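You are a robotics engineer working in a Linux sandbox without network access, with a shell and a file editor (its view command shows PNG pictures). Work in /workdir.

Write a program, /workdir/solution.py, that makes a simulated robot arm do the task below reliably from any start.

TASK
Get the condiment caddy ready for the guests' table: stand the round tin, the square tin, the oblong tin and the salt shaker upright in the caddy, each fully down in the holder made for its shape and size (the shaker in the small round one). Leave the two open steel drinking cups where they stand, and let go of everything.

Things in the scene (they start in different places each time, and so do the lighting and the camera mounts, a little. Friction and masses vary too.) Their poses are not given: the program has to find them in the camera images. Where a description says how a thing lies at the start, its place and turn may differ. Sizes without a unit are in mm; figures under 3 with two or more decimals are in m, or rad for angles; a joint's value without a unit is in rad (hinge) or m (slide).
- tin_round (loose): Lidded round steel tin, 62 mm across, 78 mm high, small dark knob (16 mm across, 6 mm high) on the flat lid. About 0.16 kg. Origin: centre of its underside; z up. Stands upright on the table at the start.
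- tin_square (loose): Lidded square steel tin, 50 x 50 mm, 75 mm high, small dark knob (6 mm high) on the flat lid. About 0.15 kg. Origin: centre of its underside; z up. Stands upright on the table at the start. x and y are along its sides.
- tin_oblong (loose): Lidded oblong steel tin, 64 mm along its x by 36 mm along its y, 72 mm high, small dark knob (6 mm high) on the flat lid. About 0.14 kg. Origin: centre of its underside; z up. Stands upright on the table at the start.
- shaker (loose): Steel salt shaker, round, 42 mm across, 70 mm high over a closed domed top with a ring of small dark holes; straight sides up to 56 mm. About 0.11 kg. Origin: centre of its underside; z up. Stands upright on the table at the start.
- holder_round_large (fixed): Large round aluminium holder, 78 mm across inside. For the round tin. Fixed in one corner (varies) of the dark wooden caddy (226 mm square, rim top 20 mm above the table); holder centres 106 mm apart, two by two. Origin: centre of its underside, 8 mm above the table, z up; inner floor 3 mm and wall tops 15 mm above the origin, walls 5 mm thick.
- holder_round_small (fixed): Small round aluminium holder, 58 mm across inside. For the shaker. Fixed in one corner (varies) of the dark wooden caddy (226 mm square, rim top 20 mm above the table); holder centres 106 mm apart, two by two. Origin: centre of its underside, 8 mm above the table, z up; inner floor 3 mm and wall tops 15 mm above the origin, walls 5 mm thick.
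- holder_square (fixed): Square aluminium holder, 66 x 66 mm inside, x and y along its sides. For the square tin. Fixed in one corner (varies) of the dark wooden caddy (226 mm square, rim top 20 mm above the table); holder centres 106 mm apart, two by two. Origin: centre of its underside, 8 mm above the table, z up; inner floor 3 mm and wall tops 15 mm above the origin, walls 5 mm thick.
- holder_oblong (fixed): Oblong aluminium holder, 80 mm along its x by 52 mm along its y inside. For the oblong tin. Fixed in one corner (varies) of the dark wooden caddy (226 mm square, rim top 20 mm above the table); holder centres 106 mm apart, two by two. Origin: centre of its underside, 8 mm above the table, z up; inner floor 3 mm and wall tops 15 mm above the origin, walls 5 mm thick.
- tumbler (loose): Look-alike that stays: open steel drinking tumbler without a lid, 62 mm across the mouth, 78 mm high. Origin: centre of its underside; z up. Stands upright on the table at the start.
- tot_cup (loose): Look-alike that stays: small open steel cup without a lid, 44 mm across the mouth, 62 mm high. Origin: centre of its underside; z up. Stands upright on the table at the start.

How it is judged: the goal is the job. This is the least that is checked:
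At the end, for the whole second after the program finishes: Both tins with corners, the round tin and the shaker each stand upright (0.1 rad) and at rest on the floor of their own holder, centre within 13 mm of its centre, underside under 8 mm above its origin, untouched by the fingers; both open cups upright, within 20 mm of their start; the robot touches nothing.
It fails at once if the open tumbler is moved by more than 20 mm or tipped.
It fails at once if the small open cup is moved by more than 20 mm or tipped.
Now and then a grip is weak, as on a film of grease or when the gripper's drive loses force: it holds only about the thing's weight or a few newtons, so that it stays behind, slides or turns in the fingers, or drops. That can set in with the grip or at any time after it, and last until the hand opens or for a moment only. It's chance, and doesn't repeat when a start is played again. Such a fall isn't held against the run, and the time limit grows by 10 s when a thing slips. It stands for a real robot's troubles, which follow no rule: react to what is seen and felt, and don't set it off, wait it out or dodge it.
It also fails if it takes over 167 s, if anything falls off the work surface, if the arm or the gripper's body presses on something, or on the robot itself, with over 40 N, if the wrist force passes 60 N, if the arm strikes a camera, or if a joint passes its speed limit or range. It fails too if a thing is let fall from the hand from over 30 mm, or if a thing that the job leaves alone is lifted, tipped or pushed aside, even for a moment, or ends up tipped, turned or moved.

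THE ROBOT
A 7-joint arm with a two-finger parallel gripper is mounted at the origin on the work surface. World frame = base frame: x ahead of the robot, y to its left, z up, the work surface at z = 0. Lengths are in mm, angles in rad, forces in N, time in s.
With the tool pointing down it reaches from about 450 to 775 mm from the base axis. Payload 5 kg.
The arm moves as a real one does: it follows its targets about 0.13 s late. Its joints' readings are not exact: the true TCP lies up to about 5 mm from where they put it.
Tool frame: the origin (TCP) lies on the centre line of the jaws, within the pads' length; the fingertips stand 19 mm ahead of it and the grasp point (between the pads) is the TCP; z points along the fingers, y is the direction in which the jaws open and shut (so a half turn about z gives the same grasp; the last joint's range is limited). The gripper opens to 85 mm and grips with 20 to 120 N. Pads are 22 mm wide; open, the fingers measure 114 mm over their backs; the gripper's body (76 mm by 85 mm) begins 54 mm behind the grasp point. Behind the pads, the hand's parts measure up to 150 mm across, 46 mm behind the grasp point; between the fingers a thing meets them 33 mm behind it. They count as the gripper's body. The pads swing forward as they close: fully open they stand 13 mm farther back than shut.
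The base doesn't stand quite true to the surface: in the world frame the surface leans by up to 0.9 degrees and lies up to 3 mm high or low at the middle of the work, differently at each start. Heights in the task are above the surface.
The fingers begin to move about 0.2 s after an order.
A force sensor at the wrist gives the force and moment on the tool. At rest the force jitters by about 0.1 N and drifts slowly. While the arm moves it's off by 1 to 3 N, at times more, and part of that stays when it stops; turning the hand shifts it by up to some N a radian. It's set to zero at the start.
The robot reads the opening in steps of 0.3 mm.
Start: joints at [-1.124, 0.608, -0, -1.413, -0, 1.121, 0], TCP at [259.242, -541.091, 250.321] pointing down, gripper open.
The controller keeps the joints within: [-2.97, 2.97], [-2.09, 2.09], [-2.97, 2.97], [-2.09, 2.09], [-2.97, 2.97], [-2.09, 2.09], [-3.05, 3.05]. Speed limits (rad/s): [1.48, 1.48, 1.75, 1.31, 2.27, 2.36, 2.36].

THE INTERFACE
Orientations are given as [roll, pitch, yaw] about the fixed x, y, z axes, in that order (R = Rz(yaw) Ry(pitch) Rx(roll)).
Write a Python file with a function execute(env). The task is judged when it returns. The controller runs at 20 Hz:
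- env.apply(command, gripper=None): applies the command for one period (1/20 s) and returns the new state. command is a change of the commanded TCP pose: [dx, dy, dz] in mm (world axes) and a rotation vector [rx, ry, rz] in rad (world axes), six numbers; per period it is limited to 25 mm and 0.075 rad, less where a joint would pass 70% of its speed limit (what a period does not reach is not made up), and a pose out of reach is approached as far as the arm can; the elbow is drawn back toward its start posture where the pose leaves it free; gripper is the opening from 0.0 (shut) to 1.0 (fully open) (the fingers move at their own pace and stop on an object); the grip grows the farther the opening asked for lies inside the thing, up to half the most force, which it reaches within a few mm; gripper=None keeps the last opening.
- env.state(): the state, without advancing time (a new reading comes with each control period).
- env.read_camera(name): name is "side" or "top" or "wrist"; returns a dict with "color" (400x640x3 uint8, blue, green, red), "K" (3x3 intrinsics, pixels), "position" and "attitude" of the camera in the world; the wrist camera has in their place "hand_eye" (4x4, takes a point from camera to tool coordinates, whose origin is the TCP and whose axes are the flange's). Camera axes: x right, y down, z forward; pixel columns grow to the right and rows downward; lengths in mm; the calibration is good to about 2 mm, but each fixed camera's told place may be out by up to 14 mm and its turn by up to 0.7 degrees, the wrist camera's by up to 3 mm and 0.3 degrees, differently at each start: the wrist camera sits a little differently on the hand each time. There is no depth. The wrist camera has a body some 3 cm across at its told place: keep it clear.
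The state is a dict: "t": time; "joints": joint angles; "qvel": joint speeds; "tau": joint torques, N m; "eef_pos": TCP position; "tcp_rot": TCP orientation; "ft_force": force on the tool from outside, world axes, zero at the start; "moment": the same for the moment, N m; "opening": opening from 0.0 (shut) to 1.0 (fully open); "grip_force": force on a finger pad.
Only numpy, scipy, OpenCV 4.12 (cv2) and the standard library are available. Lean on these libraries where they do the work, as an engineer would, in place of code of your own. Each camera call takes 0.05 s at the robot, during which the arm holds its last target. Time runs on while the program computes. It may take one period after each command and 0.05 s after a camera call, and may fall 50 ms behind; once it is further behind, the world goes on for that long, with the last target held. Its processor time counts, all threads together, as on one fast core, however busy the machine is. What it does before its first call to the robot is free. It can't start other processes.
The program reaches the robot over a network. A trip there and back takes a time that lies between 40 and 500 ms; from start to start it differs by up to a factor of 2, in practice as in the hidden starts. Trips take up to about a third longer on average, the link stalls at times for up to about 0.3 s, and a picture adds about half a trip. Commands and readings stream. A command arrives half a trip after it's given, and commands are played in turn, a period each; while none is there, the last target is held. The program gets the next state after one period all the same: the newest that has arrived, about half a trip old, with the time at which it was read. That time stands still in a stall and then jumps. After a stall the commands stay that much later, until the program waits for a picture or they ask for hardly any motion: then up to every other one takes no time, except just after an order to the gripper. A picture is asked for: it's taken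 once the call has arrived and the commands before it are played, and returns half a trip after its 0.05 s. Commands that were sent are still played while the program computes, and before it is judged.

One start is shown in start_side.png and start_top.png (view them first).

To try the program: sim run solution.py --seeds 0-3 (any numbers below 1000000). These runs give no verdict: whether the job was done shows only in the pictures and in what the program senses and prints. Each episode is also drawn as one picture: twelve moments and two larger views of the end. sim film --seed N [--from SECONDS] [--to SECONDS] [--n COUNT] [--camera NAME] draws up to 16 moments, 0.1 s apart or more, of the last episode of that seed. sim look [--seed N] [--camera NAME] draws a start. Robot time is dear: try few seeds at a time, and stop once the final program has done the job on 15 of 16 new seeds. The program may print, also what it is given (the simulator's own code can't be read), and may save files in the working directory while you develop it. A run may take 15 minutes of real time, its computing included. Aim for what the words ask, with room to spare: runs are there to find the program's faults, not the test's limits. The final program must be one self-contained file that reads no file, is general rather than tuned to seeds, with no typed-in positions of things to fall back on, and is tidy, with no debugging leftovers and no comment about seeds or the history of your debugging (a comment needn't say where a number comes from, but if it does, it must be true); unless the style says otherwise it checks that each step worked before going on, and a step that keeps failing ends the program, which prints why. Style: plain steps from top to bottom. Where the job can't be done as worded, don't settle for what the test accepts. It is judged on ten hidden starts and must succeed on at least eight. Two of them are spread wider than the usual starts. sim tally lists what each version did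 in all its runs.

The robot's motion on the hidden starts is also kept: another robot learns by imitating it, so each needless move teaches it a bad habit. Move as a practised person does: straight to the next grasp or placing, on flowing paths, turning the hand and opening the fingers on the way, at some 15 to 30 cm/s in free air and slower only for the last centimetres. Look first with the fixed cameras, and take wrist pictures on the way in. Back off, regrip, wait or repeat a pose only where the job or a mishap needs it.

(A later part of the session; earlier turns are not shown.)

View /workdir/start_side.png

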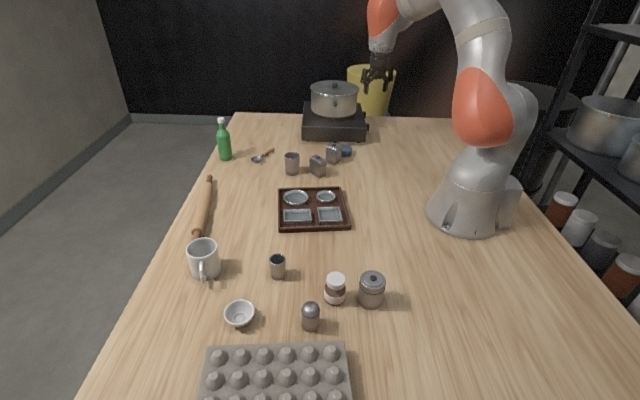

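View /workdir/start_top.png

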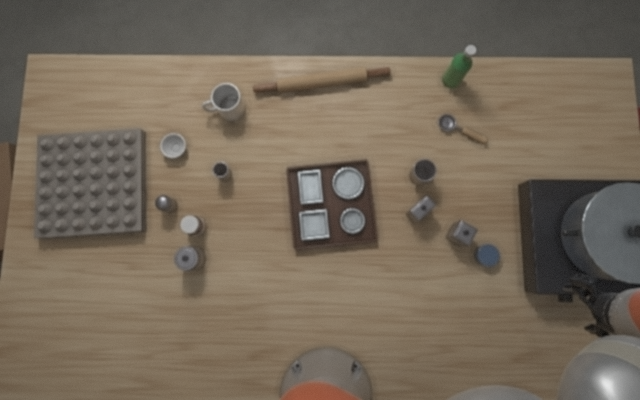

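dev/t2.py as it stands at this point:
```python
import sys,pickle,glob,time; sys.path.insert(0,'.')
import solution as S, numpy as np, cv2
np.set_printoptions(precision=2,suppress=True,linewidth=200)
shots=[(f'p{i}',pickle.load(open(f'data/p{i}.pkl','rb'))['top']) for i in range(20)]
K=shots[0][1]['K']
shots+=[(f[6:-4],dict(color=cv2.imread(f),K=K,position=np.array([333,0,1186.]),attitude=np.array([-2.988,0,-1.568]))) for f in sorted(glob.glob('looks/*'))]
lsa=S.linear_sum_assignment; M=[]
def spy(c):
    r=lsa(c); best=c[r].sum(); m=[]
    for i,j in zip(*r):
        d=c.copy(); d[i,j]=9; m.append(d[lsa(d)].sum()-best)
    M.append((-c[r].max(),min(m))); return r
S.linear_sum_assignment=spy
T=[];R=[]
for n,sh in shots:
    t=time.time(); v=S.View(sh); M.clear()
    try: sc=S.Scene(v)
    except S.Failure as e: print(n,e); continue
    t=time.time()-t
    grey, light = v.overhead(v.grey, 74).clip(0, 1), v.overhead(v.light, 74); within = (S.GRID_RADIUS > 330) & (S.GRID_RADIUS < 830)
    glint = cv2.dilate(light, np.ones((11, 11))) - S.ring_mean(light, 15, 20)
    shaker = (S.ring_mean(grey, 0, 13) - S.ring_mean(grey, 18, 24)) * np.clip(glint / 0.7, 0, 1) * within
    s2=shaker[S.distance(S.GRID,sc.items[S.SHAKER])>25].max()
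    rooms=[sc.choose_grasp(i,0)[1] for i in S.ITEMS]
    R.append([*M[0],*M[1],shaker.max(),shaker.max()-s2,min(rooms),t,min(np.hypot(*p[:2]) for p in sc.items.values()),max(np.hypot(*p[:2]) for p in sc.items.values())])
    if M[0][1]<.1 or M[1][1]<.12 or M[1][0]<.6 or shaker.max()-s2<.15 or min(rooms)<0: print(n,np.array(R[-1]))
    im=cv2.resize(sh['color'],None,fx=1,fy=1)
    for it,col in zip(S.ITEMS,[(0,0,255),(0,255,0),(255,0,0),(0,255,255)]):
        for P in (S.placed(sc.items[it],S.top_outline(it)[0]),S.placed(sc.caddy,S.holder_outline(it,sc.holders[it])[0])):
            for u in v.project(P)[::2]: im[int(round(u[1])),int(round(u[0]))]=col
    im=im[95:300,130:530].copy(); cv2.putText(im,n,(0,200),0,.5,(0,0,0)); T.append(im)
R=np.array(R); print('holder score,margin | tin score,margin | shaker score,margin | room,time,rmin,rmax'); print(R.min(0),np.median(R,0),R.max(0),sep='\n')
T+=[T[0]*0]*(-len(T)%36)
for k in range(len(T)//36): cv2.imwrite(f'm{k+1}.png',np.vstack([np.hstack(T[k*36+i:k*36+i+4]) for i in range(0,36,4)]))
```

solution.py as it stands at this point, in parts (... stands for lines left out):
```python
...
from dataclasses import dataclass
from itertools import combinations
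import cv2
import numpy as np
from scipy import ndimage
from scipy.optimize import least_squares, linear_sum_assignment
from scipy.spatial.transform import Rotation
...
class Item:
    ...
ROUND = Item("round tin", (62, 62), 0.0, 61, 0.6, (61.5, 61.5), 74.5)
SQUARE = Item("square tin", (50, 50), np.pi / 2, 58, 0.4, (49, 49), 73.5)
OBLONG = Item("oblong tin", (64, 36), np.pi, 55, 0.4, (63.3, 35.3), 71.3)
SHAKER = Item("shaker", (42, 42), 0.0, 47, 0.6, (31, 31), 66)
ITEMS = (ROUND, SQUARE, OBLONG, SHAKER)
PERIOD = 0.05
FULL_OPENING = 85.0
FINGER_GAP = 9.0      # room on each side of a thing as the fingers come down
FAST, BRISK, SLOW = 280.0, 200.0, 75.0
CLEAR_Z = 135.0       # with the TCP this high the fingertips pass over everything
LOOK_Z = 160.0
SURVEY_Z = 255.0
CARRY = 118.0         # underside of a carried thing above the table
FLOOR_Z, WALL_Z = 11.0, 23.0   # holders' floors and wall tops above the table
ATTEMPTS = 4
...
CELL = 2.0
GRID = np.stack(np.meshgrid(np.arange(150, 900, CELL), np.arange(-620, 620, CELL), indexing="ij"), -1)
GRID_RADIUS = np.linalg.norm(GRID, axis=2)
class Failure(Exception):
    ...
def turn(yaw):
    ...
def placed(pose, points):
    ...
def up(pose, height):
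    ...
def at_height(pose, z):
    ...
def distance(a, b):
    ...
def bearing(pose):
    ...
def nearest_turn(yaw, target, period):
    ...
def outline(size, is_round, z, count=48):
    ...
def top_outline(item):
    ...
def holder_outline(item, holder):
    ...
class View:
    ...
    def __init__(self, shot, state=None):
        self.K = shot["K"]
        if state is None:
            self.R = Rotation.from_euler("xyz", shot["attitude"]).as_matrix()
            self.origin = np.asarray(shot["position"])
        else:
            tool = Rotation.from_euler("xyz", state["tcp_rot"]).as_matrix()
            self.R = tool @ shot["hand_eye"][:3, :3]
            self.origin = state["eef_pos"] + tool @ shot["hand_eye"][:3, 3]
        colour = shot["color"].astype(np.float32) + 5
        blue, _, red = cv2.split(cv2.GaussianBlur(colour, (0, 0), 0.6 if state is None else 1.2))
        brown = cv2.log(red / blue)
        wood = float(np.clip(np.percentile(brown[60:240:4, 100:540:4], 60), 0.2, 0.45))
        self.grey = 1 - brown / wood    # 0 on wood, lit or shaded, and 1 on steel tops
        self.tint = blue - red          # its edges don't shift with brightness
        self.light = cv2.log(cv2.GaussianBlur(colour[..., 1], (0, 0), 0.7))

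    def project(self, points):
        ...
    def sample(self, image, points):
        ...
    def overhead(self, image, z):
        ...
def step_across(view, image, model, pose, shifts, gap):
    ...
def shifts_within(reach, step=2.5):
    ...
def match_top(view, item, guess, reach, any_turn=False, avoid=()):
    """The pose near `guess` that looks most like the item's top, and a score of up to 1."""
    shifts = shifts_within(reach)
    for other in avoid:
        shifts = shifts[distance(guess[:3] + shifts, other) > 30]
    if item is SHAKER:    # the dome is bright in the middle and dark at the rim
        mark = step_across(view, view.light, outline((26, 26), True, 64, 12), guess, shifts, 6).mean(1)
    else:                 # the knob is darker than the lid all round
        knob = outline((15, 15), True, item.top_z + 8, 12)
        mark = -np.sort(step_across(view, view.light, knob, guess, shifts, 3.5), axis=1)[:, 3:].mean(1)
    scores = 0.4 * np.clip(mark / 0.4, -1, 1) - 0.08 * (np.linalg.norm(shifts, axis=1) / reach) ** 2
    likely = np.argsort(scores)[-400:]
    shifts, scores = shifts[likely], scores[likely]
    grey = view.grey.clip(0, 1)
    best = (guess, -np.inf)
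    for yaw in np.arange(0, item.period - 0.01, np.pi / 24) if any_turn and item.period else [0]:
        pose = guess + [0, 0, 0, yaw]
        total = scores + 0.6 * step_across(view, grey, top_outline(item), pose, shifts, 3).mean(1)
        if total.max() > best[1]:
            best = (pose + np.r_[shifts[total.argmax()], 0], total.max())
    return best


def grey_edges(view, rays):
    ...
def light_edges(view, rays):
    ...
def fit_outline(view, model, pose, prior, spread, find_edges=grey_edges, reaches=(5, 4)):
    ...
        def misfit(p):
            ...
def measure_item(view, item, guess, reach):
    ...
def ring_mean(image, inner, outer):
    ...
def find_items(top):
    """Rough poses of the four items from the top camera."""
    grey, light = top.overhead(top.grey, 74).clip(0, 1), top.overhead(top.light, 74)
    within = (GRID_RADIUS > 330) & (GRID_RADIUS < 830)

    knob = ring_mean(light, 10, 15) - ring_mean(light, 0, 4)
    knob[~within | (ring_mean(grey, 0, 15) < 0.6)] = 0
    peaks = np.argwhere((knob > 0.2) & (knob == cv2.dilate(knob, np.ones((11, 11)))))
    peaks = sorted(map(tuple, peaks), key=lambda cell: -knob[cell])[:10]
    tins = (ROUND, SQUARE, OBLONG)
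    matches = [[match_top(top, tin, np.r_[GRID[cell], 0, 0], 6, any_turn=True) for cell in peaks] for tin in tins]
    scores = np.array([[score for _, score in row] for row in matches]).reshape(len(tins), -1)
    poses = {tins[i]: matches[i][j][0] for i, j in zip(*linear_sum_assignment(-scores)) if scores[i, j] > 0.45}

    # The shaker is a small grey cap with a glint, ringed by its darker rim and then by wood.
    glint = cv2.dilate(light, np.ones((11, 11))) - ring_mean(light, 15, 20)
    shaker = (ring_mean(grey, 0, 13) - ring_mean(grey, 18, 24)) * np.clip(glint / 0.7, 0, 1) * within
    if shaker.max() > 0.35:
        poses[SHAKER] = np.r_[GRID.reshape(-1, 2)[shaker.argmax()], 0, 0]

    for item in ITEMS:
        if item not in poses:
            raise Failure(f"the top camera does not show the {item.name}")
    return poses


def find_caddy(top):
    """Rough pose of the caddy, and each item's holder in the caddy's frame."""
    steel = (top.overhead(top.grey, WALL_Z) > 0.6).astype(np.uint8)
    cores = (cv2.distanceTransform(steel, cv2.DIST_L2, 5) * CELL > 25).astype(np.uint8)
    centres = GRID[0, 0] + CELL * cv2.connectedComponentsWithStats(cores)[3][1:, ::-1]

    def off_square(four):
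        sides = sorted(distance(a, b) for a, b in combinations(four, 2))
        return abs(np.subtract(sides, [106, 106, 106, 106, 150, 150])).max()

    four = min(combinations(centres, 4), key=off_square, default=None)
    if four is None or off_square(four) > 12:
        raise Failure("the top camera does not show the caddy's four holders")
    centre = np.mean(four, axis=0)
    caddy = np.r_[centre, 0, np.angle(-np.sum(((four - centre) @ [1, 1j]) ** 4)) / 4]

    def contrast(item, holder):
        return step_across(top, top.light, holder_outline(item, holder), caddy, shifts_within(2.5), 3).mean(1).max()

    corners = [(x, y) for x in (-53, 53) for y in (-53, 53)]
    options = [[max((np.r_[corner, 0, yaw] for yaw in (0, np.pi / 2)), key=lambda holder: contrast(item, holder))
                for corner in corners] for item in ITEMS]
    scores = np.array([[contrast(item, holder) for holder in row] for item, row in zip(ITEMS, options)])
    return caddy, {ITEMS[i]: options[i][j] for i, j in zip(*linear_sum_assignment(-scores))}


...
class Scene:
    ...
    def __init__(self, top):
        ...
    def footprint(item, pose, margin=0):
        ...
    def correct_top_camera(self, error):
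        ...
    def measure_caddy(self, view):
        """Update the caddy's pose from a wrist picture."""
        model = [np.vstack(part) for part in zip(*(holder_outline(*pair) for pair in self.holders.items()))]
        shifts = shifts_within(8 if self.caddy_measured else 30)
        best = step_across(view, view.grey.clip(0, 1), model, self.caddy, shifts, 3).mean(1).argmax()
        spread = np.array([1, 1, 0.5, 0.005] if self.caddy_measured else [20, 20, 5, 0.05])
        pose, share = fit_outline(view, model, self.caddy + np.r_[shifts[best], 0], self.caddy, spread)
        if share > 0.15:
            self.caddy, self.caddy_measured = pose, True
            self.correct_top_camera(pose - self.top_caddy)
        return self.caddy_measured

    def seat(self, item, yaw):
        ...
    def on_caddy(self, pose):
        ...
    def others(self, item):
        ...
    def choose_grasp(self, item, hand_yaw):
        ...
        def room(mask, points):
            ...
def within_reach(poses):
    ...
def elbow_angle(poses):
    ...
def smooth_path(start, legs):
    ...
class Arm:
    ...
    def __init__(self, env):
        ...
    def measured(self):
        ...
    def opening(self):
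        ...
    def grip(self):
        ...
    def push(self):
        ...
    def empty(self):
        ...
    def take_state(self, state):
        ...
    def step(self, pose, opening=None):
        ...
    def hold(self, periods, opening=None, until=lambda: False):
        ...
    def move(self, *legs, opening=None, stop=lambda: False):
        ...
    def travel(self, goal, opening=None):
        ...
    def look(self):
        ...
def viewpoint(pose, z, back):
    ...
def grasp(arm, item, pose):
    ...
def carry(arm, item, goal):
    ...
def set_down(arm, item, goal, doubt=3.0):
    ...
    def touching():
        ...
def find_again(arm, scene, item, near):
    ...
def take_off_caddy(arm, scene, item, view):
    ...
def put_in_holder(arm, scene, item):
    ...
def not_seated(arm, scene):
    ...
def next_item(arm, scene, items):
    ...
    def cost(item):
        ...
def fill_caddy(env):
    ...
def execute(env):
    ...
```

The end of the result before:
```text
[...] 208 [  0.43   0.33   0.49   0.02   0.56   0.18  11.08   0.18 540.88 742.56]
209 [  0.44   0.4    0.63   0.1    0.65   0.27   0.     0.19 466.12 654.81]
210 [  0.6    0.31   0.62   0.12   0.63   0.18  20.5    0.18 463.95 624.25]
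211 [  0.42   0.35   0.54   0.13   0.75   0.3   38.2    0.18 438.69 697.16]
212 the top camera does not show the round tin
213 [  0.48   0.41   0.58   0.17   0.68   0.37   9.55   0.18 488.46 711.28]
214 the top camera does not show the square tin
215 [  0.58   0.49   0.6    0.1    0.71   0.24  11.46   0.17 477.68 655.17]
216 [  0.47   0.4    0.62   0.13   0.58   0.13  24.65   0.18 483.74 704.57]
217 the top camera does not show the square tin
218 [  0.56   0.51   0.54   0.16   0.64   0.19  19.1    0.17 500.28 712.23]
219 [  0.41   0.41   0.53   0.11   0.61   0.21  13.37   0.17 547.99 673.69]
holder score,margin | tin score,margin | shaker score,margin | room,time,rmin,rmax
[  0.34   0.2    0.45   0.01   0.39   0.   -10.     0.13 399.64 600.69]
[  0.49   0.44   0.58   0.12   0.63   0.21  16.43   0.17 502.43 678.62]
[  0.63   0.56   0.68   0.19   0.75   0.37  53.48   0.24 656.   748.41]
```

```bash
cd /workdir; python3 -c "
import cv2,numpy as np,pickle
I=[]
for n in 'p9 136 144 172 173 185 200 203 105 166 168 186 192 183 212 214'.split():
  c=pickle.load(open(f'data/{n}.pkl','rb'))['top']['color'] if n[0]=='p' else cv2.imread(f'looks/{n}.png')
  im=cv2.resize(c[90:300,110:540],None,fx=2,fy=2,interpolation=cv2.INTER_CUBIC); cv2.putText(im,n,(0,400),0,1,(0,0,0)); I.append(im)
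cv2.imwrite('m1.png',np.vstack([np.hstack(I[i:i+2]) for i in range(0,8,2)]))
cv2.imwrite('m2.png',np.vstack([np.hstack(I[i:i+2]) for i in range(8,16,2)]))"
```

View /workdir/m1.png

View /workdir/m2.png

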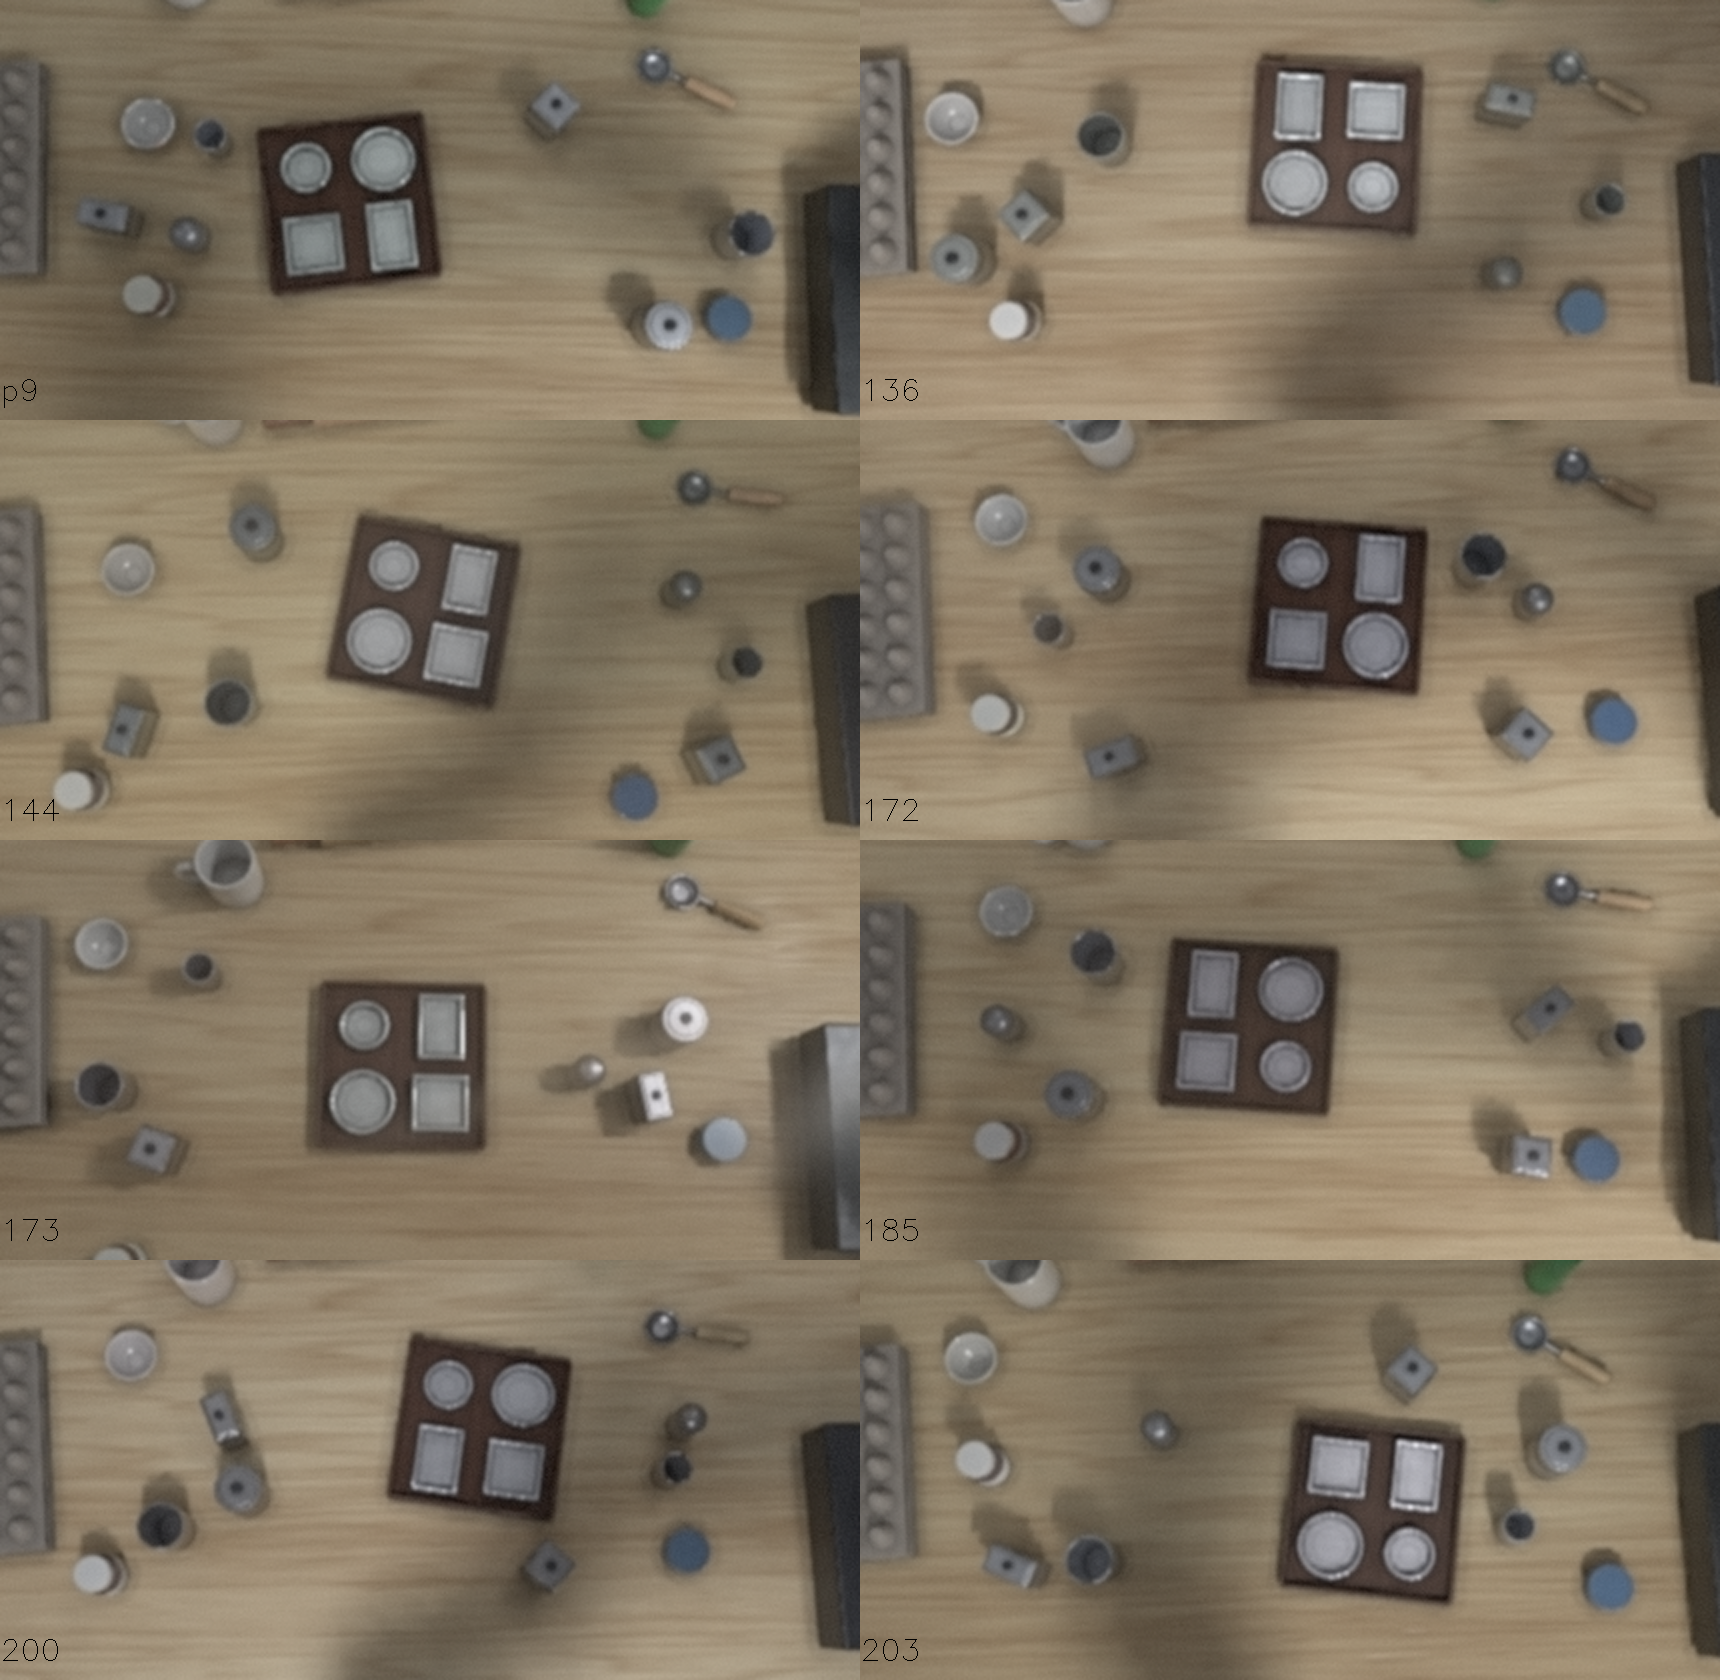

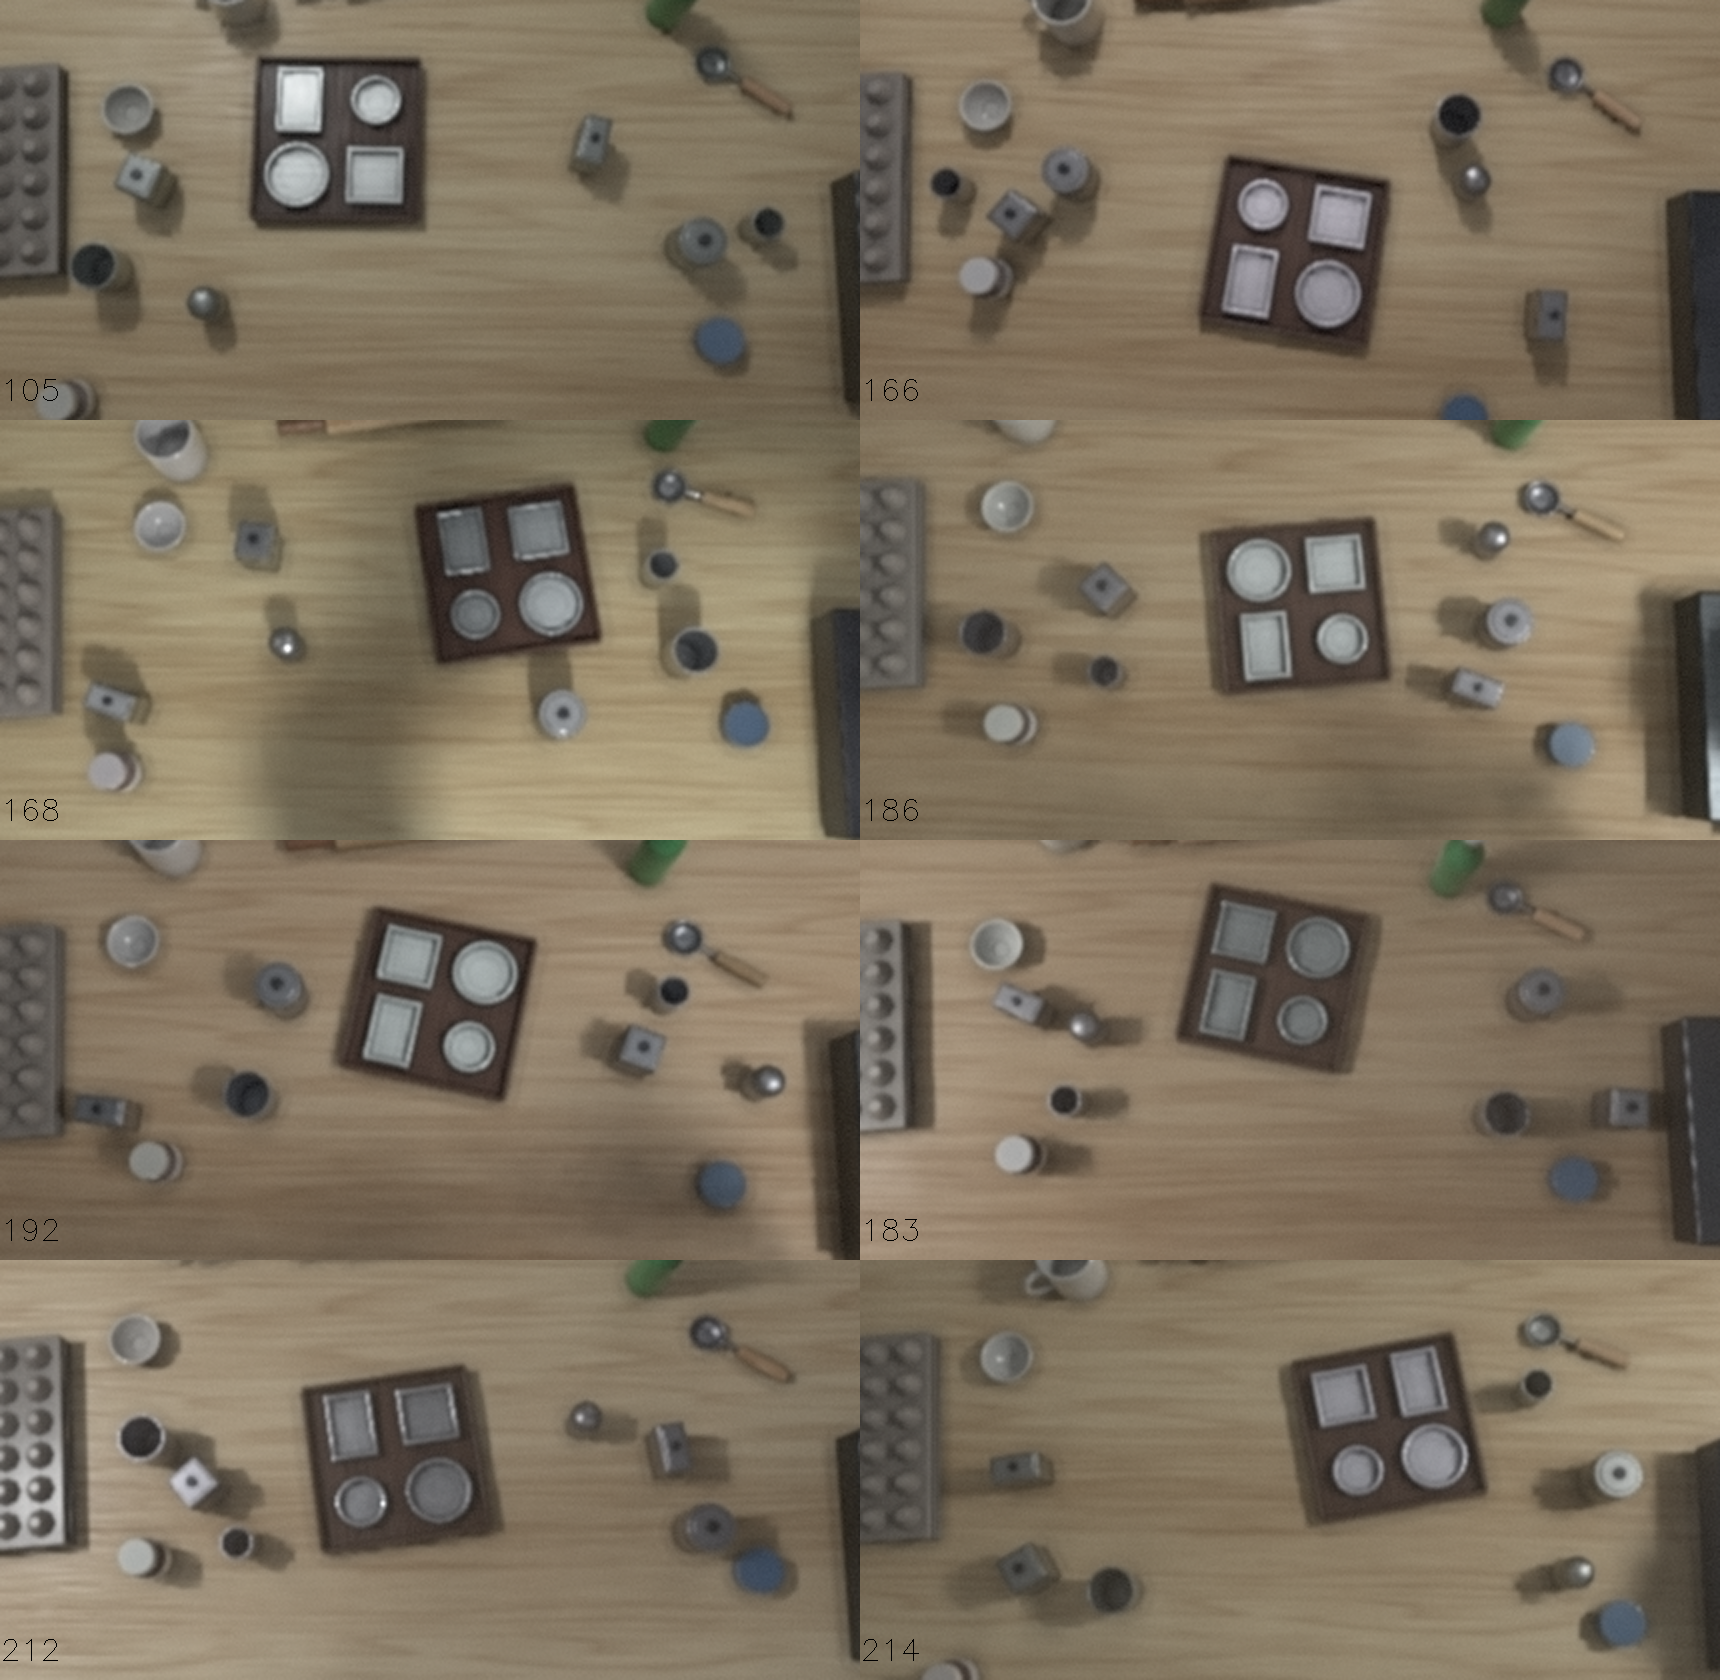

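```bash
cd /workdir; python3 - <<'E'
s=open('solution.py').read()
s=s.replace('''        self.tint = blue''','''        self.steel = np.clip((self.grey - 0.4) / 0.3, 0, 1)
        self.tint = blue''')
s=s.replace("    grey = view.grey.clip(0, 1)\n","").replace("step_across(view, grey, top_outline(item), pose, shifts, 3)","step_across(view, view.steel, top_outline(item), pose, shifts, 2.5)")
s=s.replace("step_across(view, view.grey.clip(0, 1), model","step_across(view, view.steel, model")
s=s.replace("    shifts = shifts_within(reach)\n","    shifts = shifts_within(reach, min(reach / 4, 2.5))\n").replace("0, 0], 6, any_turn","0, 0], 5, any_turn")
s=s.replace("knob = outline((15, 15), True, item.top_z + 8, 12)","knob = outline((14, 14), True, item.top_z + 8, 12)").replace("guess, shifts, 3.5), axis=1)[:, 3:]","guess, shifts, 4.5), axis=1)[:, 3:]").replace("mark / 0.4","mark / 0.35")
s=s.replace('''    steel = (top.overhead(top.grey, WALL_Z) > 0.6).astype(np.uint8)
''','''    light = top.overhead(top.light, WALL_Z)
    steel = (top.overhead(top.grey, WALL_Z) > 0.6) & (light > cv2.blur(light, (41, 41)) - 0.2)
    steel = ndimage.binary_fill_holes(steel).astype(np.uint8)
''').replace("* CELL > 25)","* CELL > 22)")
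open('solution.py','w').write(s)
s=open('dev/t2.py').read()
s=s.replace("or shaker.max()-s2<.15 or min(rooms)<0","").replace("M[1][1]<.12 or M[1][0]<.6","M[1][1]<.15 or M[1][0]<.65")
open('dev/t2.py','w').write(s)
E
python3 dev/t2.py
cat > dev/t5.py <<'E'
import sys,pickle,glob,time; sys.path.insert(0,'.')
import solution as S, numpy as np, cv2
np.set_printoptions(precision=2,suppress=True,linewidth=200)
shots=[(f'p{i}',pickle.load(open(f'data/p{i}.pkl','rb'))['top']) for i in range(20)]
K=shots[0][1]['K']
shots+=[(f[6:-4],dict(color=cv2.imread(f),K=K,position=np.array([333,0,1186.]),attitude=np.array([-2.988,0,-1.568]))) for f in sorted(glob.glob('looks/*'))]
R=[];T=[]
for n,sh in shots:
    v=S.View(sh); grey,light=v.overhead(v.grey,74).clip(0,1),v.overhead(v.light,74); within = (S.GRID_RADIUS > 330) & (S.GRID_RADIUS < 830)
    cap=(S.ring_mean(grey,0,13)-S.ring_mean(grey,19,25))*within
    dome=S.ring_mean(light,0,9)-S.ring_mean(light,14,19)
    pk=np.argwhere((cap>.3)&(cap==cv2.dilate(cap,np.ones((21,21)))))
    rows=[]
    for c in map(tuple,pk):
        r=S.distance(S.GRID,S.GRID[c]); 
        rows.append([*S.GRID[c],cap[c],dome[c],light[r<12].max()-np.median(light[r<20]),grey[(r>27)&(r<33)].max(),np.median(grey[(r>19)&(r<23)])])
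    rows=np.array(rows); sc=rows[:,2]+np.clip(rows[:,3],-1,.2)*2+np.clip(rows[:,4],0,.5)-.5*rows[:,5]
    o=np.argsort(-sc); R.append(np.r_[rows[o[0],2:],rows[o[1],2:],sc[o[0]],sc[o[0]]-sc[o[1]]])
    if R[-1][-1]<.3: print(n,rows[o[0]],rows[o[1]],R[-1][-2:])
    T.append(cv2.resize(cv2.getRectSubPix(sh['color'],(36,36),tuple(v.project(np.r_[rows[o[0],:2],74]))),(80,80)))
R=np.array(R); print(np.percentile(R,[0,5,50,95,100],axis=0))
cv2.imwrite('m5.png',np.vstack([np.hstack(T[i:i+20]) for i in range(0,140,20)]))
E
python3 dev/t5.py
```

View /workdir/m5.png

```text
p14 [  0.52   0.49   0.57   0.07   0.62   0.25  12.86   0.21 595.77 691.54]
p19 [  0.53   0.54   0.56   0.1    0.65   0.19  21.91   0.22 515.34 706.82]
100 [  0.37   0.42   0.61   0.21   0.55   0.23  16.74   0.27 561.21 701.46]
103 [  0.47   0.36   0.64   0.17   0.67   0.27  15.6    0.22 497.65 724.3 ]
105 [  0.5    0.41   0.58   0.14   0.74   0.38  18.85   0.2  492.02 680.05]
121 [  0.45   0.42   0.64   0.11   0.6    0.15  24.83   0.21 523.29 635.83]
122 [  0.46   0.49   0.66   0.1    0.72   0.24  22.92   0.21 474.81 695.46]
123 [  0.57   0.51   0.57   0.     0.73   0.3   13.37   0.21 507.7  677.64]
135 [  0.49   0.46   0.57   0.09   0.59   0.27   0.     0.22 498.07 693.41]
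140 [  0.51   0.42   0.73   0.14   0.64   0.16   0.     0.21 473.99 648.28]
143 [  0.38   0.24   0.57   0.09   0.59   0.27  12.04   0.21 431.87 727.23]
149 [  0.58   0.5    0.56   0.01   0.68   0.24   0.     0.23 497.82 677.85]
162 [  0.47   0.4    0.57   0.03   0.56   0.11   5.48   0.22 594.06 679.44]
166 [  0.58   0.51   0.53   0.03   0.63   0.23 -10.     0.24 610.05 700.91]
174 [  0.43   0.43   0.65   0.11   0.61   0.18  22.92   0.21 418.24 706.79]
183 the top camera does not show the round tin
186 [  0.5    0.43   0.47   0.01   0.6    0.21   0.     0.21 547.69 698.03]
202 [  0.49   0.47   0.56   0.1    0.61   0.16  10.95   0.21 522.47 627.6 ]
208 [  0.42   0.33   0.57   0.06   0.56   0.18  11.08   0.21 540.88 742.56]
212 [  0.34   0.3    0.47   0.01   0.57   0.18   0.     0.21 590.42 695.04]
214 [  0.43   0.38   0.61   0.17   0.56   0.26  17.19   0.2  520.03 668.39]
217 [  0.5    0.39   0.46   0.11   0.66   0.2    0.     0.24 488.25 690.87]
holder score,margin | tin score,margin | shaker score,margin | room,time,rmin,rmax
[  0.34   0.22   0.46   0.     0.39   0.   -10.     0.19 399.64 599.81]
[  0.49   0.43   0.79   0.27   0.62   0.21  15.86   0.21 503.05 679.33]
[  0.63   0.56   0.86   0.47   0.75   0.38  64.83   0.28 655.14 748.41]
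111 [ 374.   -334.      0.72    0.42    0.76    0.98    0.21] [ 718.   -290.      0.48    0.28    0.54    0.84    0.52] [1.13 0.17]
121 [486.   194.     0.63   0.3    0.7    0.17   0.13] [ 706.   -306.      0.51    0.34    0.77    0.5     0.41] [1.45 0.29]
144 [ 574.   -338.      0.59    0.27    0.47    0.18    0.26] [ 712.   -354.      0.52    0.2     0.55    0.47    0.49] [1.38 0.19]
158 [ 564.   -376.      0.68    0.3     0.6     0.19    0.23] [ 734.   -306.      0.52    0.26    0.5     0.4     0.52] [1.49 0.27]
215 [424.   220.     0.76   0.46   0.88   0.11   0.17] [ 674.   -314.      0.56    0.27    0.87    0.3     0.48] [1.6  0.29]
[[0.5  0.17 0.32 0.02 0.12 0.34 0.11 0.18 0.3  0.15 1.13 0.17]
 [0.6  0.27 0.56 0.09 0.17 0.39 0.18 0.25 0.5  0.32 1.31 0.31]
 [0.68 0.41 0.75 0.2  0.26 0.45 0.3  0.5  0.96 0.52 1.47 0.63]
 [0.77 0.54 0.91 0.39 0.35 0.52 0.5  0.77 1.   0.65 1.62 0.87]
 [0.81 0.59 0.99 0.98 0.43 0.59 0.64 0.94 1.   0.74 1.7  1.06]]
```

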